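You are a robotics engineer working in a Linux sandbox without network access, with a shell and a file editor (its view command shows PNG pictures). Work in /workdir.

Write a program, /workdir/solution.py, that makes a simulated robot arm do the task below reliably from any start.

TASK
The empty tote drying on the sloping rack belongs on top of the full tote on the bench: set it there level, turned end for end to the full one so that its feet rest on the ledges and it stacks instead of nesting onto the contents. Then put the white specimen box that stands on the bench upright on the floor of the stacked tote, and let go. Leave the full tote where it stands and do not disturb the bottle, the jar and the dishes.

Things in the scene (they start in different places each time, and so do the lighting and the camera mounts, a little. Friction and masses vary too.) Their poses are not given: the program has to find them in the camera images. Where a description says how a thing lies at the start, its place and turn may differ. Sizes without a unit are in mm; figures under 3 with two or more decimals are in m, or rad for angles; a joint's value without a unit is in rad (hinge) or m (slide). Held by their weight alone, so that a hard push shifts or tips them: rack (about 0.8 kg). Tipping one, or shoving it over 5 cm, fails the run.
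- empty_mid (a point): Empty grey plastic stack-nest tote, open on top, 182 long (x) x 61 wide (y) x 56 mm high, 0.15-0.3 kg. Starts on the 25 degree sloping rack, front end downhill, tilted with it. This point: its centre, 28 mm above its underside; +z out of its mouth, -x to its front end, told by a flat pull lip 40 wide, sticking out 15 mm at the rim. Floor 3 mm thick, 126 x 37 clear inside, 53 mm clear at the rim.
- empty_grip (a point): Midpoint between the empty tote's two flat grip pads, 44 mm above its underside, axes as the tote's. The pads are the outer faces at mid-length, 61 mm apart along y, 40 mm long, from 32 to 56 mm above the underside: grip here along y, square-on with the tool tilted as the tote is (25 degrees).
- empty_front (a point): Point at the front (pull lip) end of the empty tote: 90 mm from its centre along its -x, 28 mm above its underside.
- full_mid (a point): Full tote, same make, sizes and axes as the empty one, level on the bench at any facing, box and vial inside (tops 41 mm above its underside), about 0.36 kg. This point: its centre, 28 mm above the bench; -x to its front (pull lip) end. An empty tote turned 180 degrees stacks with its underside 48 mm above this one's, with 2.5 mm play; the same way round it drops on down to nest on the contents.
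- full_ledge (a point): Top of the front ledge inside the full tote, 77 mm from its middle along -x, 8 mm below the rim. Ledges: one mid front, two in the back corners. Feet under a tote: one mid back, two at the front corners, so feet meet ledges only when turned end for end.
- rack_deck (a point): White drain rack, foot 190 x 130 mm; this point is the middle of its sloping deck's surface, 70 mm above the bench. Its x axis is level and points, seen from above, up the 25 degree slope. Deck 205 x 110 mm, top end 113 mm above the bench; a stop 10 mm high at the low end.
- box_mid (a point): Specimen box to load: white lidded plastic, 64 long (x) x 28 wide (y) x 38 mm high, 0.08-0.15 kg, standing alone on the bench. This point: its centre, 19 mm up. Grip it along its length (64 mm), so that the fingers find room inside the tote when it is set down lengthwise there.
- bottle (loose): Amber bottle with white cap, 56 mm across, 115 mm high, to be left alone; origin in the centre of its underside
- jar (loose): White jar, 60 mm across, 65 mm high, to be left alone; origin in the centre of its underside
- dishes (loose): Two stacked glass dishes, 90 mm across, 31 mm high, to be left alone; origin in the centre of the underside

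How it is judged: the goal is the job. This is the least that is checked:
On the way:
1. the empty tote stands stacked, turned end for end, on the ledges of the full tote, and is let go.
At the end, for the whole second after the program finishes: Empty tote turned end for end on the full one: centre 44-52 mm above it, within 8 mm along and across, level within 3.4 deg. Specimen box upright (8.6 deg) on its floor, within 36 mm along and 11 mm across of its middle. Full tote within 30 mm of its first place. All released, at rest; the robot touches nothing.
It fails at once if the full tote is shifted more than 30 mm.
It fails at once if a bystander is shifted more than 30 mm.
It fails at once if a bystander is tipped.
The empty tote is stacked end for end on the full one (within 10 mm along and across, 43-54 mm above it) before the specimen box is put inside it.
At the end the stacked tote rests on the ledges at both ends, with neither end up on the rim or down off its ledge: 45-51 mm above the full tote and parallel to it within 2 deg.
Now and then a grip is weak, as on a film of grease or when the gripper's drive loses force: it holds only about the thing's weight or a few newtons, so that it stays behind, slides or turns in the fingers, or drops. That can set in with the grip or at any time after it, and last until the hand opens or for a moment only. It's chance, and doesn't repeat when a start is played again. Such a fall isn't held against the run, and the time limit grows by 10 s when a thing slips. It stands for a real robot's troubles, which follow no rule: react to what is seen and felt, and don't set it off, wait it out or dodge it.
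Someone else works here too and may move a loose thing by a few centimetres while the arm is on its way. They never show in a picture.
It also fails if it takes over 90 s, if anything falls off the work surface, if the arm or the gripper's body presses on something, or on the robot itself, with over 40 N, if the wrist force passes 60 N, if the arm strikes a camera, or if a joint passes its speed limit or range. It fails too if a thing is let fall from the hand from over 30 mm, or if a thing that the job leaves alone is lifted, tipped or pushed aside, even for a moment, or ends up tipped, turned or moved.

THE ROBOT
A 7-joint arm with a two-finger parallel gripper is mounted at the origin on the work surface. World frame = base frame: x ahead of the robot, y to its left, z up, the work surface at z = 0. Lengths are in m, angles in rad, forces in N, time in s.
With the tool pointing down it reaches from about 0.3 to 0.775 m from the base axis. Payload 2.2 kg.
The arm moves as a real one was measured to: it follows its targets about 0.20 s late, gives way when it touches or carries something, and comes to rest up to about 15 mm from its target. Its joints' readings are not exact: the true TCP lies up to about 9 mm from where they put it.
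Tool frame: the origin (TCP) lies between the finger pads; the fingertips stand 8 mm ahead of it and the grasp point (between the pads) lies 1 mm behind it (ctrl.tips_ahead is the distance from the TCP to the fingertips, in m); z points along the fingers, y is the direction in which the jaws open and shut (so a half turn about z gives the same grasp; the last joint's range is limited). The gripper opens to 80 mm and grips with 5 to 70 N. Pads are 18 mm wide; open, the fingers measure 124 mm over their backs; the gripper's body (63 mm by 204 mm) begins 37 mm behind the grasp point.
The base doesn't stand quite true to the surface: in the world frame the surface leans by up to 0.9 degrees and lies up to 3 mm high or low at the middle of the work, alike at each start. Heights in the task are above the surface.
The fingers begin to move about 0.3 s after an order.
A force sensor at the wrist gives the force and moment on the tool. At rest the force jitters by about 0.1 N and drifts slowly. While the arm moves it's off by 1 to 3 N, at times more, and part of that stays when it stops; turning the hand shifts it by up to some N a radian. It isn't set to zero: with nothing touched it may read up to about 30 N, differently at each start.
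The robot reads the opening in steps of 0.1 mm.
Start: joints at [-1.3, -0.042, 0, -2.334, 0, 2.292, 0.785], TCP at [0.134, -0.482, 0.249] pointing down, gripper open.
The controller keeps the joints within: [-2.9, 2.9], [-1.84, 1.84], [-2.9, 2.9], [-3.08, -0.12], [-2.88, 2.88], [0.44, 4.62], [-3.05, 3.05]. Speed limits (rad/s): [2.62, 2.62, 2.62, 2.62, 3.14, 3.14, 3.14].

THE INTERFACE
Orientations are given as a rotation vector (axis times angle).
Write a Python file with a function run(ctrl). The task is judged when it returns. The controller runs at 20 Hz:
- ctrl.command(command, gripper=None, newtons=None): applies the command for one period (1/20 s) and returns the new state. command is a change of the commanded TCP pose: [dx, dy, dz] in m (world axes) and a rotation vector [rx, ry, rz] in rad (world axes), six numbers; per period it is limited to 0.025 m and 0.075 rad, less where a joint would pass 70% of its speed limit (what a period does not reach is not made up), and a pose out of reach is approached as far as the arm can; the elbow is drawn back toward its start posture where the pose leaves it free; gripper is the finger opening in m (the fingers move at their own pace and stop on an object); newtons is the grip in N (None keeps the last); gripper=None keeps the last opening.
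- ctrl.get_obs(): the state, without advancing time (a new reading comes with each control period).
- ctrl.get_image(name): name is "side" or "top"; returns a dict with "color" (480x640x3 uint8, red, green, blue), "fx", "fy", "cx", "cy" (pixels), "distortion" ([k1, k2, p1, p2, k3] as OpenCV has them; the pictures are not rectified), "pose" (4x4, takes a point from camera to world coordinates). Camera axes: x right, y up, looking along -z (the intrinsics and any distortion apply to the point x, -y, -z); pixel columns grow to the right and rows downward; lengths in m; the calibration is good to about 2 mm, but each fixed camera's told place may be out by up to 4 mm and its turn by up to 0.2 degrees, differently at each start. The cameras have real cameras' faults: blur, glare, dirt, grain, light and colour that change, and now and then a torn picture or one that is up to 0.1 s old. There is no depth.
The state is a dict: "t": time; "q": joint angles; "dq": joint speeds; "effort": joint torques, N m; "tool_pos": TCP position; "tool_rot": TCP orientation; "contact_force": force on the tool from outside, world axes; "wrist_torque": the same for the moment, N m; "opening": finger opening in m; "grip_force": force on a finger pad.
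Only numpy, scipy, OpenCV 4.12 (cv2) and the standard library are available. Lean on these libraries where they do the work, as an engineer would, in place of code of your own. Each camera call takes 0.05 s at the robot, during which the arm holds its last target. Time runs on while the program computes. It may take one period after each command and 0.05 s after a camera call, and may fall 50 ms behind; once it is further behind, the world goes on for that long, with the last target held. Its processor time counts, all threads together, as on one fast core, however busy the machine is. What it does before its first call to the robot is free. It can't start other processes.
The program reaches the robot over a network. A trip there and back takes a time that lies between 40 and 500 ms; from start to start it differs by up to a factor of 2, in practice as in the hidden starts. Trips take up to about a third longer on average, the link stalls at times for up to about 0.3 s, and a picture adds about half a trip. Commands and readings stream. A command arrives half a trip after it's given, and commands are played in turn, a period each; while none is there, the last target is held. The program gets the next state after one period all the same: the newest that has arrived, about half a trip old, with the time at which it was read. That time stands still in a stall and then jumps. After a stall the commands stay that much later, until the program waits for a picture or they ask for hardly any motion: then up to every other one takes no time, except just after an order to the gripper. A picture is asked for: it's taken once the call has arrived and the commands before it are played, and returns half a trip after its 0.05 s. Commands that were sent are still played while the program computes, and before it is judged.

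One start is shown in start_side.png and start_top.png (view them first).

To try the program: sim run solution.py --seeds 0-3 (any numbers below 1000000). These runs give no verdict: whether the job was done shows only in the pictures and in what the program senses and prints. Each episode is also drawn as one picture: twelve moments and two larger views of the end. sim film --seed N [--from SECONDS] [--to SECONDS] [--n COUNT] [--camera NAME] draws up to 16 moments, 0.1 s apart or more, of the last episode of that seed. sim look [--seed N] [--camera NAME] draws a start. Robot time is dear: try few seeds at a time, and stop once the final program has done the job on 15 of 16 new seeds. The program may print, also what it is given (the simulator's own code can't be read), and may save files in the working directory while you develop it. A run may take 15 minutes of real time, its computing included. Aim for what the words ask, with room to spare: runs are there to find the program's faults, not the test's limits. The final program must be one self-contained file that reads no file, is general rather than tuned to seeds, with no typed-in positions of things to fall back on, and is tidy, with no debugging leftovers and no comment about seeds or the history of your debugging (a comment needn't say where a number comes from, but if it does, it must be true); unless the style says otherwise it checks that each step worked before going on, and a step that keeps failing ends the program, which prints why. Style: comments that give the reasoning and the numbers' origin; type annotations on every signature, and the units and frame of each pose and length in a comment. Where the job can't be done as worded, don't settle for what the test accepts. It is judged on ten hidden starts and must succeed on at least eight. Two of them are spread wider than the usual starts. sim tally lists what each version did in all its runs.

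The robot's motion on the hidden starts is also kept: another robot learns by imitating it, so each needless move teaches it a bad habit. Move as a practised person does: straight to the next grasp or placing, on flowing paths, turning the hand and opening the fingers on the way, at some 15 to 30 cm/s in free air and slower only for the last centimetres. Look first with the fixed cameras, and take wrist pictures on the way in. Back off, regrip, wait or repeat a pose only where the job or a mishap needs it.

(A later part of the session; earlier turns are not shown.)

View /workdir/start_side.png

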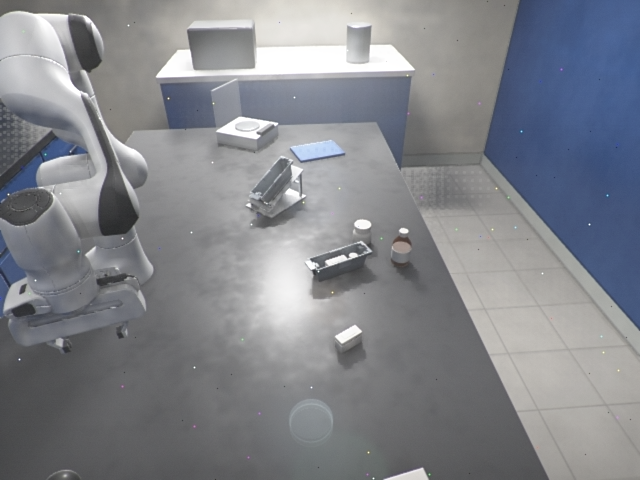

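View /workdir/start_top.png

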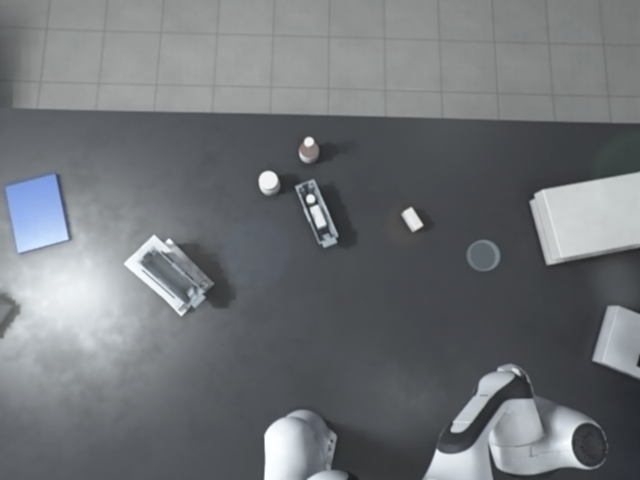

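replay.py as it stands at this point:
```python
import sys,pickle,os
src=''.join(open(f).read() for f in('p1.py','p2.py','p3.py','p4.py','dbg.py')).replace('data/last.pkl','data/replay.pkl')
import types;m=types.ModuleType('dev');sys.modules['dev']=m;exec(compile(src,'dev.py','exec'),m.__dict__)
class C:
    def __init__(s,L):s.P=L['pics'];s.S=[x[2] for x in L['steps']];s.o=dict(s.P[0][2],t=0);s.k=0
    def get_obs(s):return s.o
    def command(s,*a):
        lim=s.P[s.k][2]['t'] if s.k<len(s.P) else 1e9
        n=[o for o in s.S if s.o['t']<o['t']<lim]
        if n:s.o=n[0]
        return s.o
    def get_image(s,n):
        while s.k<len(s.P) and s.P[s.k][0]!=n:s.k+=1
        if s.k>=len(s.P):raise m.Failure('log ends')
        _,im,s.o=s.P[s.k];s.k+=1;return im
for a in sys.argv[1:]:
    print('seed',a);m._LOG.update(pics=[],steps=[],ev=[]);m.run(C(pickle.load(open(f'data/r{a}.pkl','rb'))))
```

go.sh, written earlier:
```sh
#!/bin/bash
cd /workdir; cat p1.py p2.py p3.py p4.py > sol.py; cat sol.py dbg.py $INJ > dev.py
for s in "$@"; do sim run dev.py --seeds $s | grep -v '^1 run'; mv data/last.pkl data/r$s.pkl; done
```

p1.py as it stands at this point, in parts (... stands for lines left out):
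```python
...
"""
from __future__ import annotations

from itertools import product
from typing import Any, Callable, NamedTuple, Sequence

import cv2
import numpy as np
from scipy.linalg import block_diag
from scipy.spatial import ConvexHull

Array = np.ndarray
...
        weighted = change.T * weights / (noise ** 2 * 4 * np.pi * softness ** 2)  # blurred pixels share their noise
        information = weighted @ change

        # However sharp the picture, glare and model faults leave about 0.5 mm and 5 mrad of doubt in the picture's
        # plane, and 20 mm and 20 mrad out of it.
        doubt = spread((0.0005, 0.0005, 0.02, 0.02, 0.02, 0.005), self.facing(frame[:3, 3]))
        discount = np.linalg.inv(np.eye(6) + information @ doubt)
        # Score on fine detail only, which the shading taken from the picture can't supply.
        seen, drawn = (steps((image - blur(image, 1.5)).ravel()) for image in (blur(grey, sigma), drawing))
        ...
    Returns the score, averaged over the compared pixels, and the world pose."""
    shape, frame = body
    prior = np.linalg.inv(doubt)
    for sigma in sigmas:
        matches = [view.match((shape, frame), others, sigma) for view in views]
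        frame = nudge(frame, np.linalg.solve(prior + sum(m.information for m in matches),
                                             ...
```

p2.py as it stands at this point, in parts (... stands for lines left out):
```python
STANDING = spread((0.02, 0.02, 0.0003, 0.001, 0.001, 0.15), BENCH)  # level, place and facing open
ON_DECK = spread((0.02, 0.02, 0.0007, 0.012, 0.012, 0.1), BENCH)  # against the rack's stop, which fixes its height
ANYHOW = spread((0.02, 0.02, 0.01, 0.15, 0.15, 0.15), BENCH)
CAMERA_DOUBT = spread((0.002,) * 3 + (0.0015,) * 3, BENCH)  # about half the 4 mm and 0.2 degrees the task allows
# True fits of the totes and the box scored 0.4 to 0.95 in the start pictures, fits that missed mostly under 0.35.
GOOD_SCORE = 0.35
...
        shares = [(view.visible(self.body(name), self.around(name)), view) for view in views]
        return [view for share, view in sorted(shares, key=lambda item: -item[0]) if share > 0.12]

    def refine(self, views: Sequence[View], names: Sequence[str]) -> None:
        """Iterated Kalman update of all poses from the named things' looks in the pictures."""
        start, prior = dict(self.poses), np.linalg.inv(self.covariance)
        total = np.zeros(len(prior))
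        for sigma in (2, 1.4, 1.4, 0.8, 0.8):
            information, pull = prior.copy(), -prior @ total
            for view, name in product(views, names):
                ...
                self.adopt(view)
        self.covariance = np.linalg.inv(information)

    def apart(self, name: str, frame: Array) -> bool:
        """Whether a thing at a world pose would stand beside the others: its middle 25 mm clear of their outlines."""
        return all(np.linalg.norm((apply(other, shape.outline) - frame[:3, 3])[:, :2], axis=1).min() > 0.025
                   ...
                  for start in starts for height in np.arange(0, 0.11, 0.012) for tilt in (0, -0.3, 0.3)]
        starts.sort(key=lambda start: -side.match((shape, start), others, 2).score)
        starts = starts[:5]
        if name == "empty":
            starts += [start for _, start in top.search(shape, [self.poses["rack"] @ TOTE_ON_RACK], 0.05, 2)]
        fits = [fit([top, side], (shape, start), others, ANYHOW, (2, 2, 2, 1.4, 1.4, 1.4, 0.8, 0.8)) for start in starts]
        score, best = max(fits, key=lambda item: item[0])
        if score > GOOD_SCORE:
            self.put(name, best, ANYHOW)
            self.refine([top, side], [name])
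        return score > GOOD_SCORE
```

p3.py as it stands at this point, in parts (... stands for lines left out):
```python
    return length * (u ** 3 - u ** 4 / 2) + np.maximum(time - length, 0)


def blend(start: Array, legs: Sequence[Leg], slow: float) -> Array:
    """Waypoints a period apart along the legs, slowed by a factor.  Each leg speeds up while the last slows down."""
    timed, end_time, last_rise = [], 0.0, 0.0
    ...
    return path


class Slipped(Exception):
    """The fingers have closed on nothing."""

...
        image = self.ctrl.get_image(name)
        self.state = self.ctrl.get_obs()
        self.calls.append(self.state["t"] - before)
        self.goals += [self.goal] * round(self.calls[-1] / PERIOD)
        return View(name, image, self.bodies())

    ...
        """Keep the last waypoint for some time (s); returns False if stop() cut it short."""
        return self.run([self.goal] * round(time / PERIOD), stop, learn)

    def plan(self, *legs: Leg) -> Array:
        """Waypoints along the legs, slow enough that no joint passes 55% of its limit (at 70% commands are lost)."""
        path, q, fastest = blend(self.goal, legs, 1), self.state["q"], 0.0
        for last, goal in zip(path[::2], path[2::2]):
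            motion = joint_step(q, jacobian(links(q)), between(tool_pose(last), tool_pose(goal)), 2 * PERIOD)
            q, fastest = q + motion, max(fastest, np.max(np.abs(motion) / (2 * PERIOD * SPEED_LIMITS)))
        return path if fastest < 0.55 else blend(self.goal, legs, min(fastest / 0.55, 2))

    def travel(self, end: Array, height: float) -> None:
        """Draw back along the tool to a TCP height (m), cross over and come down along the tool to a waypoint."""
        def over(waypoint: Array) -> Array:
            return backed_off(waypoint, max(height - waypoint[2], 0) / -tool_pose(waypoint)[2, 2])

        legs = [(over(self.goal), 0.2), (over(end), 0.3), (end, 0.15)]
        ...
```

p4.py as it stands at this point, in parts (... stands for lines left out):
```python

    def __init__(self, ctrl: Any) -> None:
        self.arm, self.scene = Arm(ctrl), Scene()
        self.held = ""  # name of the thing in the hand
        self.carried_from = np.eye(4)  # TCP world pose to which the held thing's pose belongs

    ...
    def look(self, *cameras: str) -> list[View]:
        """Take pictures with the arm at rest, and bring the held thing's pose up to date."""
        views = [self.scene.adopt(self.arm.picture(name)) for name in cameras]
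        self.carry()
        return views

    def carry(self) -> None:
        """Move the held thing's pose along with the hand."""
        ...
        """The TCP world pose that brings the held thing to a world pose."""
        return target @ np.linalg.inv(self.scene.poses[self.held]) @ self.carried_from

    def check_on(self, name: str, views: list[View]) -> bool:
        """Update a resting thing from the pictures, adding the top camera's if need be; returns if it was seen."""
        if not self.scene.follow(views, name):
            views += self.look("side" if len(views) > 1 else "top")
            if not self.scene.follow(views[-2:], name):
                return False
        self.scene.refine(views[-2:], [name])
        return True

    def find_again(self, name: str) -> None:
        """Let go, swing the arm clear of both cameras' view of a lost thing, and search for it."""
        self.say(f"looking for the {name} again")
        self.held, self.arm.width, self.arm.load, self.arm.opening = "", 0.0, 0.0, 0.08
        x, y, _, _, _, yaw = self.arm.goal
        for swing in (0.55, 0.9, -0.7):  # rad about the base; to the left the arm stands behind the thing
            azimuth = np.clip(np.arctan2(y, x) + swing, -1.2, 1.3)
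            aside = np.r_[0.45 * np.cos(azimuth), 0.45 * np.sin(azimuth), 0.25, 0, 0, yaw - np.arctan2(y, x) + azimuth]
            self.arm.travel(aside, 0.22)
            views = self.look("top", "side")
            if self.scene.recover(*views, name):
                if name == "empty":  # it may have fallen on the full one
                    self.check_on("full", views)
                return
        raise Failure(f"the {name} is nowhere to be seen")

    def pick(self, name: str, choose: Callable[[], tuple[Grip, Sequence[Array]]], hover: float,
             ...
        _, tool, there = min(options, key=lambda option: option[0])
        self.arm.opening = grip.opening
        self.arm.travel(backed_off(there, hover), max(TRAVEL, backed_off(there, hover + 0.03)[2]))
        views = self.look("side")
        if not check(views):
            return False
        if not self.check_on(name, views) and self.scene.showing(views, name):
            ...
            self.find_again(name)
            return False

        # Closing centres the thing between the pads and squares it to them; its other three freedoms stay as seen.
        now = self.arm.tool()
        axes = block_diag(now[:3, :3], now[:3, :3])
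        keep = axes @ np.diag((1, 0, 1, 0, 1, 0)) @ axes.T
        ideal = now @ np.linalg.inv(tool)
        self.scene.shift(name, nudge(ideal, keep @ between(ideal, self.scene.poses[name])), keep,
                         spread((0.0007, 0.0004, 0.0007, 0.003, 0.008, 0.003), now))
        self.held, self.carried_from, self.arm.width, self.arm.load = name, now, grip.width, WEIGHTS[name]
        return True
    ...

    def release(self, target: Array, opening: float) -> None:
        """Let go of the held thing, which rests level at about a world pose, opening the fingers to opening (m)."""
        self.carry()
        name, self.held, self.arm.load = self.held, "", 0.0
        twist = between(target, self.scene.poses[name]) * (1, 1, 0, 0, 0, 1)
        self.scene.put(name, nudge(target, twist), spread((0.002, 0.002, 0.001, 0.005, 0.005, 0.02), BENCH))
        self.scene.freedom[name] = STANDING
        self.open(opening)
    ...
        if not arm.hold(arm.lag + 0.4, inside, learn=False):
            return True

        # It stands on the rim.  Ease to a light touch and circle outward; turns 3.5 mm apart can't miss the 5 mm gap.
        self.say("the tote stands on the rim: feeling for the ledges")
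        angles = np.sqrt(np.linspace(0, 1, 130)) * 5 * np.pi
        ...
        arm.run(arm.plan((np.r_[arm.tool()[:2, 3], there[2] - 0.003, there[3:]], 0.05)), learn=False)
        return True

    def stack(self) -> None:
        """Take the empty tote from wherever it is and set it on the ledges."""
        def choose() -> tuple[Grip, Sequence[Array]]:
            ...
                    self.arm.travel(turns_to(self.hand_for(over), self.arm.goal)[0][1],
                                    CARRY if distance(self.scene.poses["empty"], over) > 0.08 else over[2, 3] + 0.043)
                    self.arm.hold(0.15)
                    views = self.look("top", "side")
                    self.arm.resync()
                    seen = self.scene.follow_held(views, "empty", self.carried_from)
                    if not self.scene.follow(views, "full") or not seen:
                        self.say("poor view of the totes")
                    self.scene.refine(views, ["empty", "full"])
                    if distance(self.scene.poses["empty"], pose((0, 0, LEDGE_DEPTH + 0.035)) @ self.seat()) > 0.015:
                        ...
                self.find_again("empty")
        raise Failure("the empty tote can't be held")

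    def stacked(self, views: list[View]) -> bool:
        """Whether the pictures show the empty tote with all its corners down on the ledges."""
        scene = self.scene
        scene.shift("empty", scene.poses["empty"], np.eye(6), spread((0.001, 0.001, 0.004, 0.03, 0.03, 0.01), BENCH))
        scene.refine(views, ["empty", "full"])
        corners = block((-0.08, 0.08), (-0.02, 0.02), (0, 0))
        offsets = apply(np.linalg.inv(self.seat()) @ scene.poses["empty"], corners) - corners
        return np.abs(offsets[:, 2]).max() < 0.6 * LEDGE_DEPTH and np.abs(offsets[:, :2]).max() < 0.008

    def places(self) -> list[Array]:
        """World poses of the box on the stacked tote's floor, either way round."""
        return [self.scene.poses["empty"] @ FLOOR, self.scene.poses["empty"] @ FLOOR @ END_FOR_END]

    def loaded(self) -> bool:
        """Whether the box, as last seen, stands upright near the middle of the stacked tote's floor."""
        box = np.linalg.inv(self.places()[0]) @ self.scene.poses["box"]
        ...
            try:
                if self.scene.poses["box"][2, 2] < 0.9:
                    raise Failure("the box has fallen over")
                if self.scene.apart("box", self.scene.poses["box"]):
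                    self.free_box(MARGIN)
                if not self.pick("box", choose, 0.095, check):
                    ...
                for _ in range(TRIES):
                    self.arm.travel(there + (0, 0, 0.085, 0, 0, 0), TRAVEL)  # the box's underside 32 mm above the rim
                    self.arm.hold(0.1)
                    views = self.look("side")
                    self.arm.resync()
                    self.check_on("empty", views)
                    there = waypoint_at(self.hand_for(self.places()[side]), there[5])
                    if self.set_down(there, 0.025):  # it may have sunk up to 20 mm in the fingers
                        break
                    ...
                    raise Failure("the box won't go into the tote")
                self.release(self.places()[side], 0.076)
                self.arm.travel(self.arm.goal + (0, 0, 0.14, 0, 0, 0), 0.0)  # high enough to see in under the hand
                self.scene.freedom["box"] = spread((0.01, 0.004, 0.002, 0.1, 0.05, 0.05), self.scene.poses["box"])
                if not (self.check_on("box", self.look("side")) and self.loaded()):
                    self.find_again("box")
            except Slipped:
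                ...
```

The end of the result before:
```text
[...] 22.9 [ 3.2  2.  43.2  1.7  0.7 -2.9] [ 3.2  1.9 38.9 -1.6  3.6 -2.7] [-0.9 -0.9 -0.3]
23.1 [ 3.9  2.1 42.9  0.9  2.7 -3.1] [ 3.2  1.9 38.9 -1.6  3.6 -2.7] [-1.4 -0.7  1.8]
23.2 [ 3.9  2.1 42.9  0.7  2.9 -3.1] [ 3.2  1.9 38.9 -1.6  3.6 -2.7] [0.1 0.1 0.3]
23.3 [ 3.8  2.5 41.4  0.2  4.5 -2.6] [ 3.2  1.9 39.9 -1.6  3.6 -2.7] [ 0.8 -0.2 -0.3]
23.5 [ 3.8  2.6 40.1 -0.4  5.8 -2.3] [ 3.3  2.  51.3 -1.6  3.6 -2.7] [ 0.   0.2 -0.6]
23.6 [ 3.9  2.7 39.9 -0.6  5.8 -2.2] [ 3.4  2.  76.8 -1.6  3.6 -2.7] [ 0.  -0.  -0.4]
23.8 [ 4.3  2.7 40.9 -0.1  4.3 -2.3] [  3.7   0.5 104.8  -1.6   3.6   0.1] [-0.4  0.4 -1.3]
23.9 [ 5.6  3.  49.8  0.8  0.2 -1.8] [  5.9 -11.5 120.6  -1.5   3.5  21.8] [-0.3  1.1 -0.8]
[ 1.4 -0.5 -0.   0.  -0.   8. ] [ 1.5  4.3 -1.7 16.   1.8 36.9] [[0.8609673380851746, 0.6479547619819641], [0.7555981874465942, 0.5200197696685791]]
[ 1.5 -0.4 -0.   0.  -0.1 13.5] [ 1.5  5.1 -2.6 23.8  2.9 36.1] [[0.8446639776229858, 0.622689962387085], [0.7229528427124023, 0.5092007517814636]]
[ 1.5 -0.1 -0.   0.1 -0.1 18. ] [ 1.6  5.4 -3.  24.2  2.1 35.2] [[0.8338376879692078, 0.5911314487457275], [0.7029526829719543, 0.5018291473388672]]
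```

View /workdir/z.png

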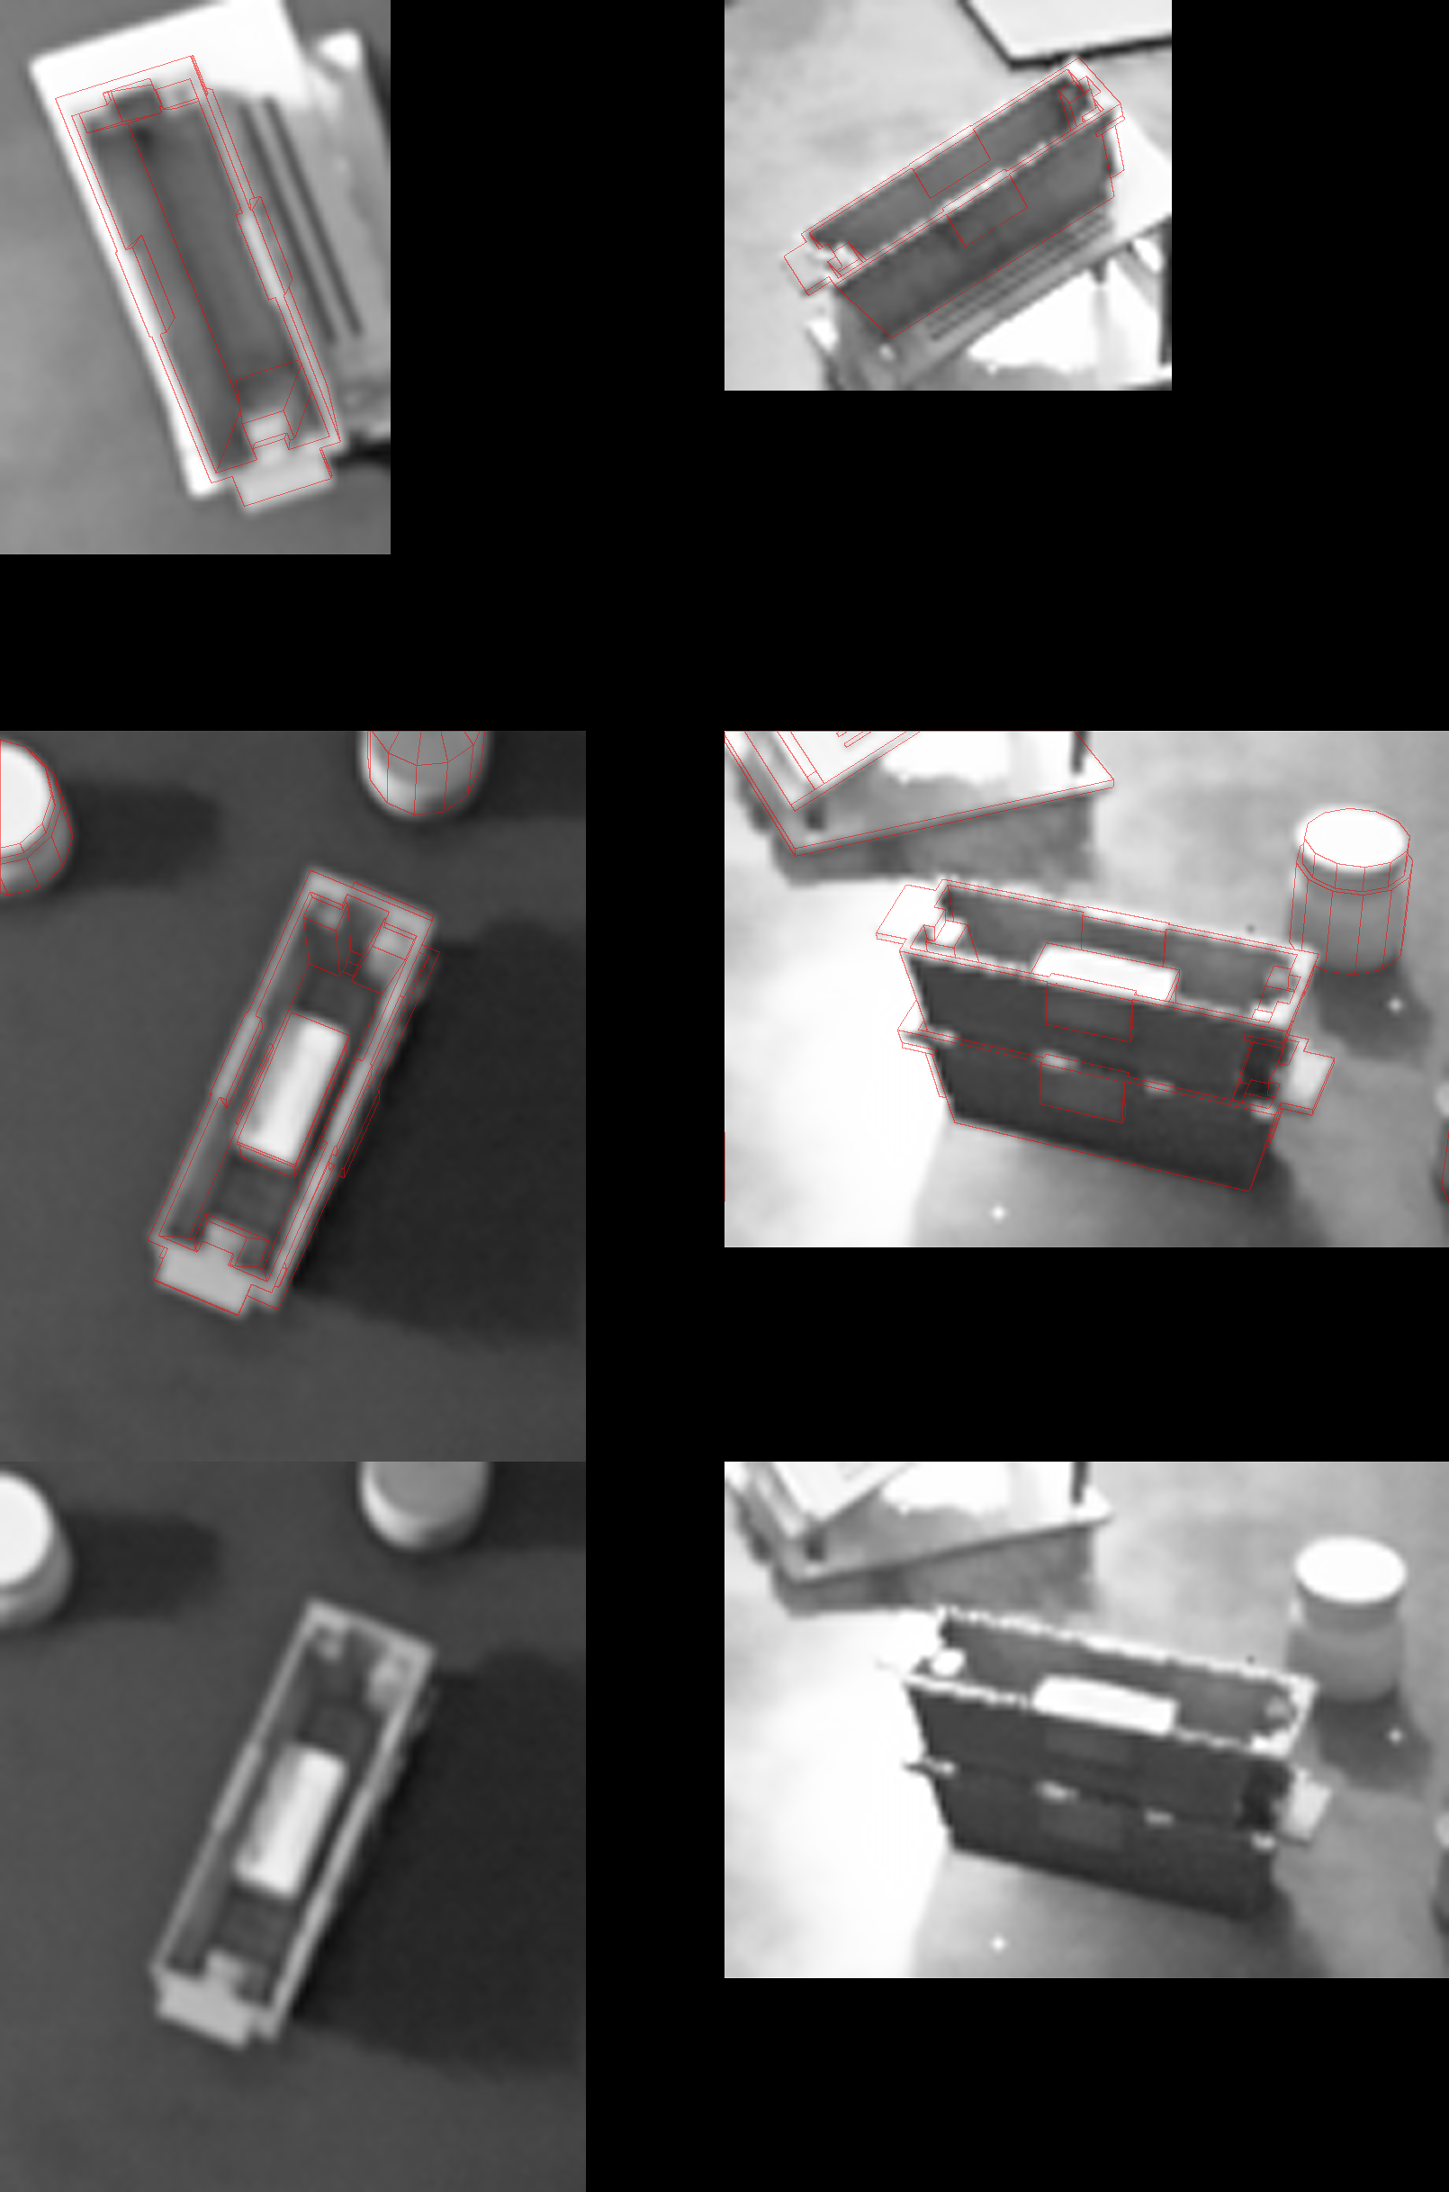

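```bash
cd /workdir; export OPENBLAS_NUM_THREADS=1; python3 - <<'E'
import re
def sub(s,a,b,new):
    i=s.index(a);j=s.index(b,i) if b else len(s);return s[:i]+new+s[j:]
s=open('p1.py').read()
s=sub(s,"def fit(",None,'''class Fit(NamedTuple):
    """A pose fitted to pictures.  Fits sort by their score."""
    score: float  # averaged over the compared pixels
    pixels: int
    frame: Array  # world pose


def fit(views: Sequence[View], body: Body, others: Sequence[Body], doubt: Array,
        sigmas: Sequence[float] = (2, 2, 1.4, 1.4, 0.8, 0.8)) -> Fit:
    """Gauss-Newton fit from coarse to fine blur (pixels), held to its start by the twist covariance doubt."""
    shape, frame = body
    prior = np.linalg.inv(doubt)
    for sigma in sigmas:
        matches = [view.match((shape, frame), others, sigma) for view in views]
        frame = nudge(frame, np.linalg.solve(prior + sum(m.information for m in matches),
                                             sum(m.pull for m in matches) - prior @ between(body[1], frame)))
    pixels = sum(m.pixels for m in matches)
    return Fit(sum(m.score * m.pixels for m in matches) / max(pixels, 1), pixels, frame)


def best_of(fits: Sequence[Fit]) -> Fit:
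    """The fit with the highest score; one that rests on far fewer pixels than another counts for less."""
    enough = 0.6 * max(item.pixels for item in fits) + 1
    return max(fits, key=lambda item: item.score * min(item.pixels / enough, 1))
''').replace("A pose fitted to pictures.  Fits sort by their score.","A pose fitted to pictures.")
s=sub(s,"        # However sharp","        discount =",'''        # However sharp the picture, glare and model faults leave about a quarter pixel and 6 mrad of doubt in the
        # picture's plane, and 20 mm and 25 mrad out of it.
        quarter = 0.25 * depth.mean() / self.lens[0, 0]
        doubt = spread((quarter, quarter, 0.02, 0.025, 0.025, 0.006), self.facing(frame[:3, 3]))
''')
open('p1.py','w').write(s)

s=open('p2.py').read()
s=s.replace("CAMERA_DOUBT =","UNMOVED = spread((0.0015,) * 3 + (0.012,) * 3, BENCH)  # how far a thing that stayed may seem to have moved\nCAMERA_DOUBT =")
s=s.replace("CIRCLE =","CLEARLY_BETTER = 0.1  # gain in score that it takes to believe a change: a free fit always gains a little\nCIRCLE =")
s=sub(s,"    def apart(",None,'''    def apart(self, frame: Array, names: Sequence[str]) -> bool:
        """Whether a world pose lies beside the named things, its origin 25 mm clear of their outlines from above."""
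        return all(np.linalg.norm((apply(self.poses[name], SHAPES[name].outline) - frame[:3, 3])[:, :2], axis=1).min()
                   > 0.025 for name in names if name in self.poses)

    def hunt(self, top: View, shape: Shape, lies: Sequence[Array], avoid: Sequence[str]) -> list[Fit]:
        """Search the whole reach of the arm in a top picture, but not at the things to avoid; best fit first.
        lies: the ways the shape may rest, as poses in the bench's frame."""
        found = []
        for y in (-0.4, 0.0, 0.4):  # in tiles, since the perspective changes across the picture
            found += top.search(shape, [on_bench(0.58, y) @ lie for lie in lies], 0.25, 2)
        starts: list[tuple[float, Array]] = []
        for likeness, frame in sorted(found, key=lambda item: -item[0]):
            if len(starts) == 4 or starts and likeness < 0.75 * starts[0][0]:
                break
            if all(distance(frame, other) > 0.025 for _, other in starts) and self.apart(frame, avoid):
                starts.append((likeness, frame))
        fits = [(likeness, fit([top], (shape, frame), [], STANDING)) for likeness, frame in starts]
        return [item for _, item in sorted(fits, key=lambda pair: -pair[0] - pair[1].score)]

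    def survey(self, top: View, side: View) -> bool:
        """Find everything at the start; returns whether the rack, the totes and the box were all found."""
        for name, shape, yaws in (("rack", LOADED_RACK, CIRCLE), ("full", SHAPES["full"], CIRCLE),
                                  ("box", SHAPES["box"], CIRCLE[:18:2]), *((n, SHAPES[n], [0]) for n in BYSTANDERS)):
            fits = self.hunt(top, shape, [pose(turn=(0, 0, yaw)) for yaw in yaws], list(SHAPES))
            if fits and fits[0].score > 0.3 * GOOD_SCORE:  # a low bar: it is known to be there, if washed out by glare
                self.put(name, fits[0].frame, STANDING)
            elif name not in BYSTANDERS:
                return False
            if name == "rack":  # the tote may sit up to some 15 mm to either side on the deck
                starts = [self.poses["rack"] @ pose((0, y, 0)) @ TOTE_ON_RACK for y in (-0.01, 0, 0.01)]
                fits = [fit([top], (SHAPES["empty"], start), self.bodies(), ON_DECK) for start in starts]
                self.put("empty", best_of(fits).frame, ON_DECK)
        self.refine([top, side], ["empty", "full", "box"], (2, 2, 1.4, 1.4, 0.8, 0.8, 0.8))
        self.put("rack", fit([top], self.body("rack"), self.around("rack"), STANDING).frame, STANDING)
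        return all(side.match(self.body(name), self.around(name), 0.8).score > GOOD_SCORE for name in ("empty", "full"))

    def decide(self, views: Sequence[View], name: str, doubt: Array, starts: Callable[[], Sequence[Array]]) -> str:
        """Weigh 'it stayed' against fits from other world poses; returns 'stayed', 'moved' or '' for not seen."""
        (shape, frame), others = self.body(name), self.around(name)
        stayed = fit(views, (shape, frame), others, UNMOVED, (1.4, 0.8, 0.8))
        if stayed.score < 0.6 or name == "box":  # a box that has shifted lengthwise still fits well
            best = best_of([stayed] + [fit(views, (shape, start), others, doubt) for start in starts()])
            needed = stayed.score + CLEARLY_BETTER * min(1, 2 * (1 - stayed.score))  # there is less to gain near 1
            if best.score > max(needed, GOOD_SCORE) and distance(best.frame, frame) > 0.004:
                self.shift(name, best.frame, np.eye(6), doubt)
                return "moved"
        return "stayed" if stayed.score > 0.7 * GOOD_SCORE else ""

    def follow(self, views: Sequence[View], name: str) -> str:
        """Look for a resting thing where it was and 70 mm round, in case someone moved it; answers as decide does."""
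        def starts() -> list[Array]:
            turned = [nudge(frame, np.r_[0, 0, 0, 0, 0, yaw]) for yaw in (0, -0.2, 0.2, -0.4, 0.4)]
            beside = [other for other in SHAPES if other != name and self.apart(frame, [other])]
            found = views[0].search(SHAPES[name], turned, 0.07, 2)
            return [start for _, start in found if self.apart(start, beside)][:3]

        views, frame = self.showing(views, name), self.poses[name]
        return self.decide(views, name, self.freedom[name], starts) if views else ""

    def follow_held(self, views: Sequence[View], name: str, tool: Array) -> str:
        """See if a held thing slid or turned between the pads of the TCP (world pose); answers as decide does."""
        def starts() -> list[Array]:
            # It can sink 20 mm before it falls, and turn about 0.6 rad before it meets the gripper's body.
            frames = [tool @ pose((0, 0, sunk), (0, turn, 0)) @ np.linalg.inv(tool) @ self.poses[name]
                      for sunk in (0, 0.008, 0.016) for turn in np.linspace(-0.6, 0.6, 9)]
            return sorted(frames, key=lambda at: -views[0].match((SHAPES[name], at), self.around(name), 2).score)[:3]

        views = self.showing(views, name)
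        slack = spread((0.005, 0.0005, 0.008, 0.004, 0.15, 0.004), tool)  # the pads fix y and the turns about x and z
        return self.decide(views, name, slack, starts) if views else ""

    def recover(self, top: View, side: View, name: str, likely: Sequence[Array], avoid: Sequence[str]) -> bool:
        """Find a thing that fell, however it lies and on whatever, but not at the things to avoid.
        likely: world poses worth a special look.  Returns whether it was found."""
        shape, others = SHAPES[name], self.around(name)
        rolls = {"box": [(0, 0, 0), (np.pi / 2, 0, 0), (0, np.pi / 2, 0)],
                 "empty": [(0, 0, 0), (np.pi / 2, 0, 0), (-np.pi / 2, 0, 0), (np.pi, 0, 0)]}[name]
        lies = [pose(turn=(0, 0, yaw)) @ pose(turn=roll) for roll in rolls for yaw in CIRCLE[:18 if name == "box" else 36]]
        lies = [pose((0, 0, -apply(lie, shape.corners)[:, 2].min())) @ lie for lie in lies]
        starts = [start for frame in likely for _, start in top.search(shape, [frame], 0.04, 1)]
        for found in self.hunt(top, shape, lies, avoid)[:3]:
            # The top camera can't tell how high it lies: slide it along that camera's ray until the side view agrees.
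            ray = (top.pose - found.frame)[:3, 3] / top.pose[2, 3]
            raised = [pose(ray * height) @ found.frame @ pose(turn=(0, tilt, 0))
                      for height in np.arange(0, 0.11, 0.012) for tilt in (0, -0.3, 0.3)]
            starts += [found.frame, max(raised, key=lambda at: side.match((shape, at), others, 2).score)]
        best = best_of([fit([top, side], (shape, start), others, ANYHOW, (2, 2, 2, 1.4, 1.4, 1.4, 0.8, 0.8))
                        for start in starts or likely])
        if best.score > GOOD_SCORE:
            self.put(name, best.frame, ANYHOW)
            self.refine([top, side], [name])
            self.freedom[name] = STANDING
        return best.score > GOOD_SCORE
''')
s=s.replace("names: Sequence[str]) -> None:\n        \"\"\"Iterated Kalman update of all poses from the named things' looks in the pictures.","names: Sequence[str], sigmas: Sequence[float] = (1.4, 0.8, 0.8)) -> None:\n        \"\"\"Kalman update of all poses from the named things' looks, iterated from coarse to fine blur (pixels).").replace("for sigma in (2, 1.4, 1.4, 0.8, 0.8):","for sigma in sigmas:")
open('p2.py','w').write(s)

s=open('p3.py').read()
s=sub(s,"def blend(","class Slipped",'''def blend(start: Array, legs: Sequence[Leg]) -> Array:
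    """Waypoints a period apart along the legs from a waypoint.  Each leg speeds up while the last slows down."""
    def swing(waypoints: Array, sign: int) -> Array:
        # Tilts blend as seen from the base, so that they swing round with the arm, not against the wrist.
        tilt = (waypoints[..., 3] + 1j * waypoints[..., 4]) * np.exp(sign * 1j * np.arctan2(*waypoints.T[1::-1]))
        return np.stack([*waypoints.T[:3], tilt.real, tilt.imag, waypoints[..., 5]], -1)

    timed, end_time, last_rise, start = [], 0.0, 0.0, swing(start, -1)
    for end, speed in legs:
        end = swing(end, -1)
        cruise = max(np.linalg.norm((end - start)[:3]) / speed, np.linalg.norm((end - start)[3:]) / TURN_SPEED)
        rise = np.clip(cruise, 0.25, 0.6)
        begin = end_time - min(last_rise, rise)
        end_time, last_rise = begin + max(cruise, rise) + rise, rise
        timed.append((start, end, begin, max(cruise, rise), rise))
        start = end
    times = np.arange(0, end_time + PERIOD, PERIOD)
    path = np.tile(timed[0][0], (len(times), 1))
    for start, end, begin, cruise, rise in timed:
        done = (ramp(times - begin, rise) - ramp(times - begin - cruise, rise)) / cruise
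        # Bow out round the base: within 0.3 m of it the elbow meets its limit.
        middle = (start[:2] + end[:2]) / 2
        bow = max(min(0.42, np.hypot(*start[:2]), np.hypot(*end[:2])) / np.hypot(*middle) - 1, 0) * middle
        path += np.outer(done, end - start) + np.outer(4 * done * (1 - done), np.r_[bow, 0, 0, 0, 0])
    return swing(path, 1)


''')
s=sub(s,"    def plan(","    def travel",'''    def plan(self, *legs: Leg) -> Array:
        """Waypoints along the legs, slowed where a joint would pass 50% of its limit (at 70% commands are lost)."""
        path, q, shares = blend(self.goal, legs), self.state["q"] + JOINT_OFFSETS, []
        for last, goal in zip(path, path[1:]):
            motion = joint_step(q, jacobian(links(q)), between(tool_pose(last), tool_pose(goal)), PERIOD)
            q = q + motion
            shares.append(np.max(np.abs(motion) / (PERIOD * SPEED_LIMITS)))
        periods = uniform_filter1d(maximum_filter1d(np.clip(np.array(shares) / 0.5, 1, 3), 9), 9)
        times = np.r_[0, np.cumsum(periods)]
        return np.array([np.interp(np.arange(1, times[-1] + 0.99), times, column) for column in path.T]).T

''')
s=s.replace("        self.goals += [self.goal] * round(self.calls","        self.goals += [self.goal] * round(self.calls")
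open('p3.py','w').write(s)
s=open('p1.py').read().replace("from scipy.spatial","from scipy.ndimage import maximum_filter1d, uniform_filter1d\nfrom scipy.spatial");s=s.replace("from itertools","from copy import copy\nfrom itertools");open('p1.py','w').write(s)

s=open('p4.py').read()
s=s.replace('''        self.held = ""  # name''','''        self.latest: dict[str, View] = {}  # each camera's last picture
        self.held = ""  # name''')
s=s.replace('''        self.carry()
        return views
''','''        self.latest.update(zip(cameras, views))
        self.carry()
        return views

    def look_at(self, *names: str) -> list[View]:
        """Take a side picture, and first a top one unless the arm hides all the named things from above."""
        self.carry()
        top = self.scene.adopt(copy(self.latest["top"]))
        top.arm = self.arm.bodies()
        return self.look(*(["top"] if any(self.scene.showing([top], name) for name in names) else []), "side")
''')
s=sub(s,"    def check_on(","    def find_again",'''    def check_on(self, name: str, views: list[View]) -> bool:
        """Update a resting thing from the pictures; returns whether it was seen.  Doubt calls for fresh pictures."""
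        verdict = self.scene.follow(views, name)
        if verdict == "moved":
            self.say(f"the {name} has moved")
        if not verdict or verdict == "moved" and len(views) == 1 and name != "box":
            views = self.look_at(name)
            verdict = self.scene.follow(views, name)
        if verdict:
            self.scene.refine(views, [name])
        return bool(verdict)

''')
s=s.replace('''            if self.scene.recover(*views, name):''','''            if name == "empty":
                likely, avoid = [self.scene.poses["rack"] @ TOTE_ON_RACK, self.seat()], BYSTANDERS
            elif distance(self.scene.poses["empty"], self.seat()) < 0.02:
                likely, avoid = self.places()[:1], BYSTANDERS
            else:  # the full tote lies open and holds a box just like it
                likely, avoid = [self.scene.poses["box"]], (*BYSTANDERS, "full")
            if self.scene.recover(*views, name, likely, avoid):''')
s=s.replace('''        views = self.look("side")
        if not check(views):''','''        views = self.look_at(name, "empty") if name == "box" else self.look("side")
        if not check(views):''')
s=s.replace('''        # Closing centres the thing between the pads and squares it to them; its other three freedoms stay as seen.
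        now = self.arm.tool()
''','''        # Closing centres the thing between the pads and squares it to them; its other three freedoms stay as seen.
        # Friction can lock it askew, which shows as an opening wider than the usual 0.25 mm under its width.
        now = self.arm.tool()
        askew = 0.004 + 1.5 * max(self.arm.state["opening"] - grip.width + 0.00025, 0) / 0.018
''').replace("(0.0007, 0.0004, 0.0007, 0.003, 0.008, 0.003), now","(0.0007, 0.0004, 0.0007, askew, 0.008, askew), now")
s=s.replace("spread((0.002, 0.002, 0.001, 0.005, 0.005, 0.02), BENCH))","spread((0.002, 0.002, 0.0007, 0.004, 0.004, 0.025), BENCH))")
s=s.replace('''                    views = self.look("top", "side")
                    self.arm.resync()
                    seen = self.scene.follow_held(views, "empty", self.carried_from)
                    if not self.scene.follow(views, "full") or not seen:
                        self.say("poor view of the totes")
''','''                    views = self.look_at("empty")
                    self.arm.resync()
                    self.scene.follow_held(views, "empty", self.carried_from)
                    self.scene.follow(views, "full")
''')
s=sub(s,"        # It stands on the rim.","    def stack(",'''        # It stands on the rim.  Ease to a light touch and circle outward until it sinks: the turns lie 3.5 mm apart,
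        # so they can't miss the 5 mm gap, and start 3 mm out because friction holds the tote back by about that.
        self.say("the tote stands on the rim: feeling for the ledges")
        rim, turns = arm.tool()[2, 3], np.linspace(0, 2, 110)
        circling = np.minimum(turns * 8, 1) * (0.003 + 0.0035 * turns) * np.exp(2j * np.pi * turns)
        path = np.r_[there[:2], rim - 0.006, there[3:]] + np.outer(circling, (1, -1j, 0, 0, 0, 0)).real
        if arm.run(path, lambda: arm.tool()[2, 3] < rim - 0.002, learn=False):
            return False
        arm.run(arm.plan((np.r_[arm.tool()[:2, 3], rim - LEDGE_DEPTH - 0.004, there[3:]], 0.05)), learn=False)
        arm.hold(arm.lag, lambda: arm.tool()[2, 3] < rim - 0.006, learn=False)
        return True

''')
s=sub(s,"    def stacked(","    def places",'''    def stacked(self, views: list[View]) -> bool:
        """Whether the pictures show the empty tote with all its corners down on the ledges."""
        scene, corners = self.scene, block((-0.08, 0.08), (-0.02, 0.02), (0, 0))
        if not scene.showing(views, "empty"):
            return True  # the hand felt it go in, and it is looked at again before the box is lowered
        scene.refine(views, ["empty"], (2, 1.4, 0.8, 0.8))
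        level = fit(views, scene.body("empty"), scene.around("empty"), UNMOVED, (0.8,))
        free = fit(views, scene.body("empty"), scene.around("empty"), ANYHOW)
        heights = apply(np.linalg.inv(self.seat()) @ free.frame, corners)[:, 2]
        if free.score > level.score + CLEARLY_BETTER / 2 and np.abs(heights).max() > 0.6 * LEDGE_DEPTH:
            return False
        return level.score > 0.7 * GOOD_SCORE and distance(level.frame, self.seat()) < 0.008

''')
s=s.replace('''self.scene.apart("box", self.scene.poses["box"])''','''self.scene.apart(self.scene.poses["box"], ["empty"])''')
s=s.replace('''                    self.check_on("empty", views)
                    there =''','''                    self.scene.follow_held(views, "box", self.carried_from)
                    self.check_on("empty", views)
                    there =''')
s=s.replace('''                self.scene.freedom["box"] = spread((0.01, 0.004, 0.002, 0.1, 0.05, 0.05), self.scene.poses["box"])\n''','')
open('p4.py','w').write(s)
E
python3 replay.py 2 3 2>&1 | head -50; ./go.sh 1 2 3
```

```text
seed 2
      9.6 follow empty stayed side 0.58/1280 [0. 0. 0. 0. 0. 0.]
      refine ['side'] empty [-0.1 -0.  -0.1 -3.4  1.8 -1.9]
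      11.8 pick empty True [ 0.9  0.5  1.2  5.6  1.4 -1.2] 0.06075 [ 0.7  0.5 -0.1 -2.2 -0.5  3.1  1.5]
      refine ['top'] empty [-0.8 -0.3 -0.   1.2 -3.   1.6]
      16.8 follow empty stayed top 0.28/466 side 0.33/880 [0. 0. 0. 0. 0. 0.]
      16.8 follow full stayed top 0.00/0 side 0.60/793 [0. 0. 0. 0. 0. 0.]
      refine ['top', 'side'] empty [-0.2 -0.7  0.8  3.2 -1.4  0.4] full [-0.6 -0.1 -0.  -0.  -0.   1.2]
 20.7 s  the tote stands on the rim: feeling for the ledges
      22.1 insert True [  8.1   3.1   4.5 -31.6 -20.9  -2.9] [-0.4 -3.5 -9.1] lag 0.53 [-1.5 -4.8  1.8 14.3 -2.8 -2.1]
Giving up the fingers don't open
seed 3
      9.8 follow empty stayed side 0.45/1341 [0. 0. 0. 0. 0. 0.]
      refine ['side'] empty [ 0.  -0.1 -0.1 -3.5  0.6 -2.3]
      12.0 pick empty True [ -1.1  -2.4   0.7   8.2 -15.3 -51.6] 0.061155 [ 0.7  0.4 -0.2 -2.2 -0.6  3.1  1.7]
      refine ['top'] empty [ -0.6  -0.3  -0.  -17.8  -8.8  19.7]
      16.1 follow empty stayed side 0.48/1334 [0. 0. 0. 0. 0. 0.]
      16.1 follow full stayed side 0.82/1740 [0. 0. 0. 0. 0. 0.]
      refine ['side'] empty [-2.5  1.1  1.4 19.6 -9.9  3.4] full [-1.4 -1.5 -0.   0.  -0.   1.4]
 21.8 s  the tote stands on the rim: feeling for the ledges
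      23.3 insert True [ 4.   2.2 -1.4 18.7 10.4 25.4] [ 5.1 -0.5  0.2] lag 0.83 [ -3.    2.7   6.4 -31.1 -12.  -18.4]
 23.4 s  tote set down
      refine ['top', 'side'] empty [-0.7 -1.8 -0.3 -0.9  0.1 20.8]
      stacked True [ 2.3  1.5 -0.4 -1.1 -0.  46.2] top 0.64/1937 side 0.78/727
      26.9 follow box moved top 0.00/0 side 0.70/372 [-11.1  22.5   0.2   0.   -0.1  10. ]
 26.9 s  the box has moved
      refine ['top', 'side'] box [ 0.1 -0.1 -0.   0.  -0.1  0.9]
      29.6 pick box True [ 1.1 -0.1  2.4  4.   1.9 -7.4] 0.06372 [-0.4  0.6 -0.  -2.   0.   2.7  0.2]
      32.7 follow box moved side 0.76/456 [  -7.4  -18.2    2.1 -442.2  174.7   -2. ]
      32.7 follow empty stayed side 0.60/1810 [0. 0. 0. 0. 0. 0.]
      refine ['side'] empty [ 0.3  0.2  0.1  0.1  0.3 -2.4]
      34.6 set_down True [-4.2  3.3  0.8]
      37.6 follow box moved side 0.92/185 [  8.8  15.3   0.1  -0.1   0.1 -23.8]
 37.6 s  the box has moved
      refine ['side'] box [-0.   0.  -0.   0.1 -0.3 -4.1]
 37.6 s  done: the totes are stacked and the box stands inside
seed 1: ran (52.6 s, 6.4 s of it while the program computed)
  peaks (forces smoothed over 0.04 s; joint_speed as a share of its limit): {'wrist_N': 7.37, 'joint_speed': 0.5}
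  printed:
          5.8 follow empty stayed side 0.69/1409 [0. 0. 0. 0. 0. 0.]
          refine ['side'] empty [ 0.1 -0.   0.   0.8 -0.4  0.9]
          7.8 pick empty True [1.3 1.7 0.5 2.7 0.9 3.5] 0.06075 [ 0.4  0.4  0.  -2.3 -1.1  3.1  2. ]
          refine ['top'] empty [-0.3 -0.2 -0.   1.  -6.3  1.5]
          10.9 follow empty stayed side 0.53/1222 [0. 0. 0. 0. 0. 0.]
          10.9 follow full stayed side 0.45/1673 [0. 0. 0. 0. 0. 0.]
          refine ['side'] empty [ 0.3 -0.  -0.4 -1.   1.7 -0.7] full [ 0.2  0.1 -0.   0.   0.1 -1. ]
     14.4 s  the tote stands on the rim: feeling for the ledges
          17.3 insert True [ 0.9 -4.9  2.1  2.2 -3.4 -1.5] [ 1.4 -8.  -6.2] lag 0.44 [ 1.2  2.3  1.3  6.3 -3.6 -0.4]
     17.8 s  tote set down
          refine ['top', 'side'] empty [-1.8  0.2 -0.1 -1.5 -0.4  7.1]
          stacked False [-3.4 -3.9 -0.1 -1.5  0.1  5.7] top 0.39/1954 side 0.24/869
          refine ['top', 'side'] empty [-0.1 -0.  -0.  -0.8 -0.1 -1.9]
          stacked False [-3.6 -3.9 -0.1 -2.3  0.2  3.8] top 0.41/1951 side 0.24/869
          21.7 pick box False [-2.6  2.7 -3.3  3.9  1.3 -0.1] 0.080055 [-0.3  0.1 -0.1 -2.5  0.   2.7 -1.4]
     21.7 s  the tote is not down on the ledges
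     21.7 s  looking for the empty again
          refine ['top', 'side'] empty [-0.1  0.6 -0.3  6.7  1.7 -0.4]
          24.4 follow full stayed top 0.86/342 side 0.46/1211 [0. 0. 0. 0. 0. 0.]
          refine ['top', 'side'] full [ 0.1  0.1  0.   0.   0.  -1.9]
          28.8 follow empty stayed side 0.61/1459 [0. 0. 0. 0. 0. 0.]
          refine ['side'] empty [0.  0.  0.2 2.9 0.3 0.8]
          30.9 pick empty True [ 1.9 -1.   0.1 -1.4  0.9  3.1] 0.06102 [ 0.   0.4  0.1 -2.2  0.   2.6 -2.6]
          refine ['top'] empty [0. 0. 0. 0. 0. 0.]
          32.4 follow empty stayed side 0.32/1234 [0. 0. 0. 0. 0. 0.]
          32.4 follow full stayed side 0.55/1732 [0. 0. 0. 0. 0. 0.]
          refine ['side'] empty [  0.2   0.5   2.1 -12.6  -7.4  14.1] full [ 0.1 -0.2  0.   0.   0.1 -1.5]
          35.1 insert True [ 0.1  0.  -0.7 -5.2  0.5  0.5] [-1.3 -8.9 -3.3] lag 0.44 [ 2.  -0.2 -0.7  1.4 -7.  -1.2]
     35.6 s  tote set down
          refine ['top', 'side'] empty [-0.8 -0.  -0.2 -1.   0.2 -8. ]
          stacked True [-1.1  0.  -0.2 -0.9  0.4 -7.5] top 0.51/1950 side 0.73/882
          38.9 follow box stayed top 0.00/0 side 0.72/639 [0. 0. 0. 0. 0. 0.]
          refine ['top', 'side'] box [-0.   0.1  0.   0.  -0.   0.9]
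          41.4 pick box True [ 1.4 -1.1  1.  -1.5 -0.8 -1.1] 0.06372 [-0.3  0.4 -0.1 -2.5  0.1  2.9 -1.5]
          44.3 follow box stayed side 0.61/373 [0. 0. 0. 0. 0. 0.]
          44.3 follow empty stayed side 0.65/1755 [0. 0. 0. 0. 0. 0.]
          refine ['side'] empty [-0.2 -0.1 -0.   0.2  0.9 -1.3]
          46.3 set_down True [-1.8  0.5  0.9]
          48.1 follow box moved side 0.91/139 [ 7.5 56.   0.4  0.2 -0.7 92.8]
     48.1 s  the box has moved
          refine ['side'] box [ 0.4  1.5  0.  -0.1 -0.3 28.7]
     48.1 s  looking for the box again
          refine ['top', 'side'] box [-0.1 -0.1  0.1 -4.7 -2.1 -0.2]
     50.6 s  done: the totes are stacked and the box stands inside
seed 1 drawn, picture: /workdir/pics/film_34_1.png
seed 2: ran (30.24 s, 2.46 s of it while the program computed)
  peaks (forces smoothed over 0.04 s; joint_speed as a share of its limit): {'wrist_N': 6.64, 'joint_speed': 0.49}; upsets: ['box was moved 19 mm at 17.6 s']
  printed:
          6.0 follow empty stayed side 0.53/1283 [0. 0. 0. 0. 0. 0.]
          refine ['side'] empty [-0.1 -0.  -0.1 -3.2  1.7 -1.9]
          8.3 pick empty True [1.7 1.3 1.  2.1 0.1 2.9] 0.06075 [ 0.6  0.5  0.  -2.2 -0.8  3.1  1.7]
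          refine ['top'] empty [-0.5 -0.2 -0.   1.2 -2.8  1.2]
          12.6 follow empty stayed top 0.30/466 side 0.32/885 [0. 0. 0. 0. 0. 0.]
          12.6 follow full stayed top 0.00/0 side 0.56/804 [0. 0. 0. 0. 0. 0.]
          refine ['top', 'side'] empty [-0.3 -1.2  1.3  3.5 -0.3  0.3] full [-1.  -0.1 -0.  -0.  -0.   1.2]
          15.2 insert True [ 0.4 -0.9  2.3  6.6 -0.5 -3.8] [ -1.7  -1.8 -16.2] lag 0.47 [ 1.6 -1.9  1.7 -0.5 -4.1  0.5]
     15.9 s  tote set down
          refine ['top', 'side'] empty [ 2.3 -0.8 -0.1  0.3  0.2  0.2]
          stacked True [-1.3 -3.4 -0.   0.2 -0.3 -3.6] top 0.79/577 side 0.65/1212
          19.2 follow box moved top 0.00/0 side 0.73/440 [16.7 -4.9 -0.1  0.  -0.1 19.5]
     19.2 s  the box has moved
          refine ['top', 'side'] box [-0.  -0.2  0.  -0.  -0.   1.9]
          21.9 pick box True [ 1.4 -0.6  0.4  0.5  0.4 -1.4] 0.06372 [-0.3  0.8 -0.1 -1.7  0.1  2.5  0.2]
          24.7 follow box  side 0.00/0 [0. 0. 0. 0. 0. 0.]
          24.7 follow empty stayed side 0.47/1058 [0. 0. 0. 0. 0. 0.]
          refine ['side'] empty [ 0.1 -0.1 -0.  -0.   0.1  1.9]
          26.7 set_down True [-3.  -0.8  1.1]
          28.7 follow box moved side 0.87/361 [  2.9   6.9   0.   -0.4   1.5 -13.3]
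     28.7 s  the box has moved
          refine ['side'] box [-0.4  0.7 -0.   0.2  0.6 -3.3]
     28.7 s  done: the totes are stacked and the box stands inside
seed 2 drawn, picture: /workdir/pics/film_35_2.png
seed 3: ran (31.2 s, 2.08 s of it while the program computed)
  peaks (forces smoothed over 0.04 s; joint_speed as a share of its limit): {'wrist_N': 6.33, 'joint_speed': 0.46}; upsets: ['box was moved 25 mm at 3.5 s']
  printed:
          6.1 follow empty stayed side 0.43/1345 [0. 0. 0. 0. 0. 0.]
          refine ['side'] empty [ 0.1 -0.1 -0.1 -3.5  0.1 -2.6]
          8.4 pick empty True [ 1.8  1.9  0.6  2.  -0.1  5. ] 0.06075 [ 0.5  0.5  0.  -2.2 -0.8  3.1  1.8]
          refine ['top'] empty [-0.5 -0.2 -0.   0.4 -0.6  0.2]
          12.0 follow empty stayed side 0.50/1322 [0. 0. 0. 0. 0. 0.]
          12.0 follow full stayed side 0.82/1709 [0. 0. 0. 0. 0. 0.]
          refine ['side'] empty [-2.2  0.8  0.9  0.9 -1.   0.5] full [-0.9 -1.1 -0.   0.  -0.   1.3]
          15.9 insert True [-0.4  0.8  2.7  0.6  2.9 -0.8] [ 4.2  0.5 -1.3] lag 0.59 [ 0.8 -0.7 -0.7 -0.6 -3.  -0.4]
     16.7 s  tote set down
          refine ['top', 'side'] empty [-1.  -1.5 -0.4 -0.8  1.3  7.4]
          stacked True [-1.1 -1.9 -0.4 -1.3  0.9  6.5] top 0.74/1950 side 0.75/733
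          20.0 follow box moved top 0.00/0 side 0.70/366 [-11.7  23.    0.2  -0.   -0.   -2.5]
     20.0 s  the box has moved
          refine ['top', 'side'] box [ 0.1  0.3 -0.   0.  -0.1  6.7]
          22.8 pick box True [ 0.7 -1.9  1.6  3.9  3.4 -1.8] 0.06372 [-0.4  0.6 -0.  -2.   0.   2.7  0.2]
          25.8 follow box moved side 0.83/452 [  -8.5  -19.3    0.4 -512.8  220.3    1.9]
          25.8 follow empty stayed side 0.62/1836 [0. 0. 0. 0. 0. 0.]
          refine ['side'] empty [ 0.4  0.2  0.1  0.2  0.1 -1.4]
          27.6 set_down True [-3.4 -3.   1.3]
          29.6 follow box moved side 0.47/197 [  4.    7.4   0.    0.3  -0.7 106.9]
     29.6 s  the box has moved
          refine ['side'] box [ 0.2 -0.3 -0.  -0.1 -0.1 24.5]
     29.6 s  done: the totes are stacked and the box stands inside
seed 3 drawn, picture: /workdir/pics/film_36_3.png
```

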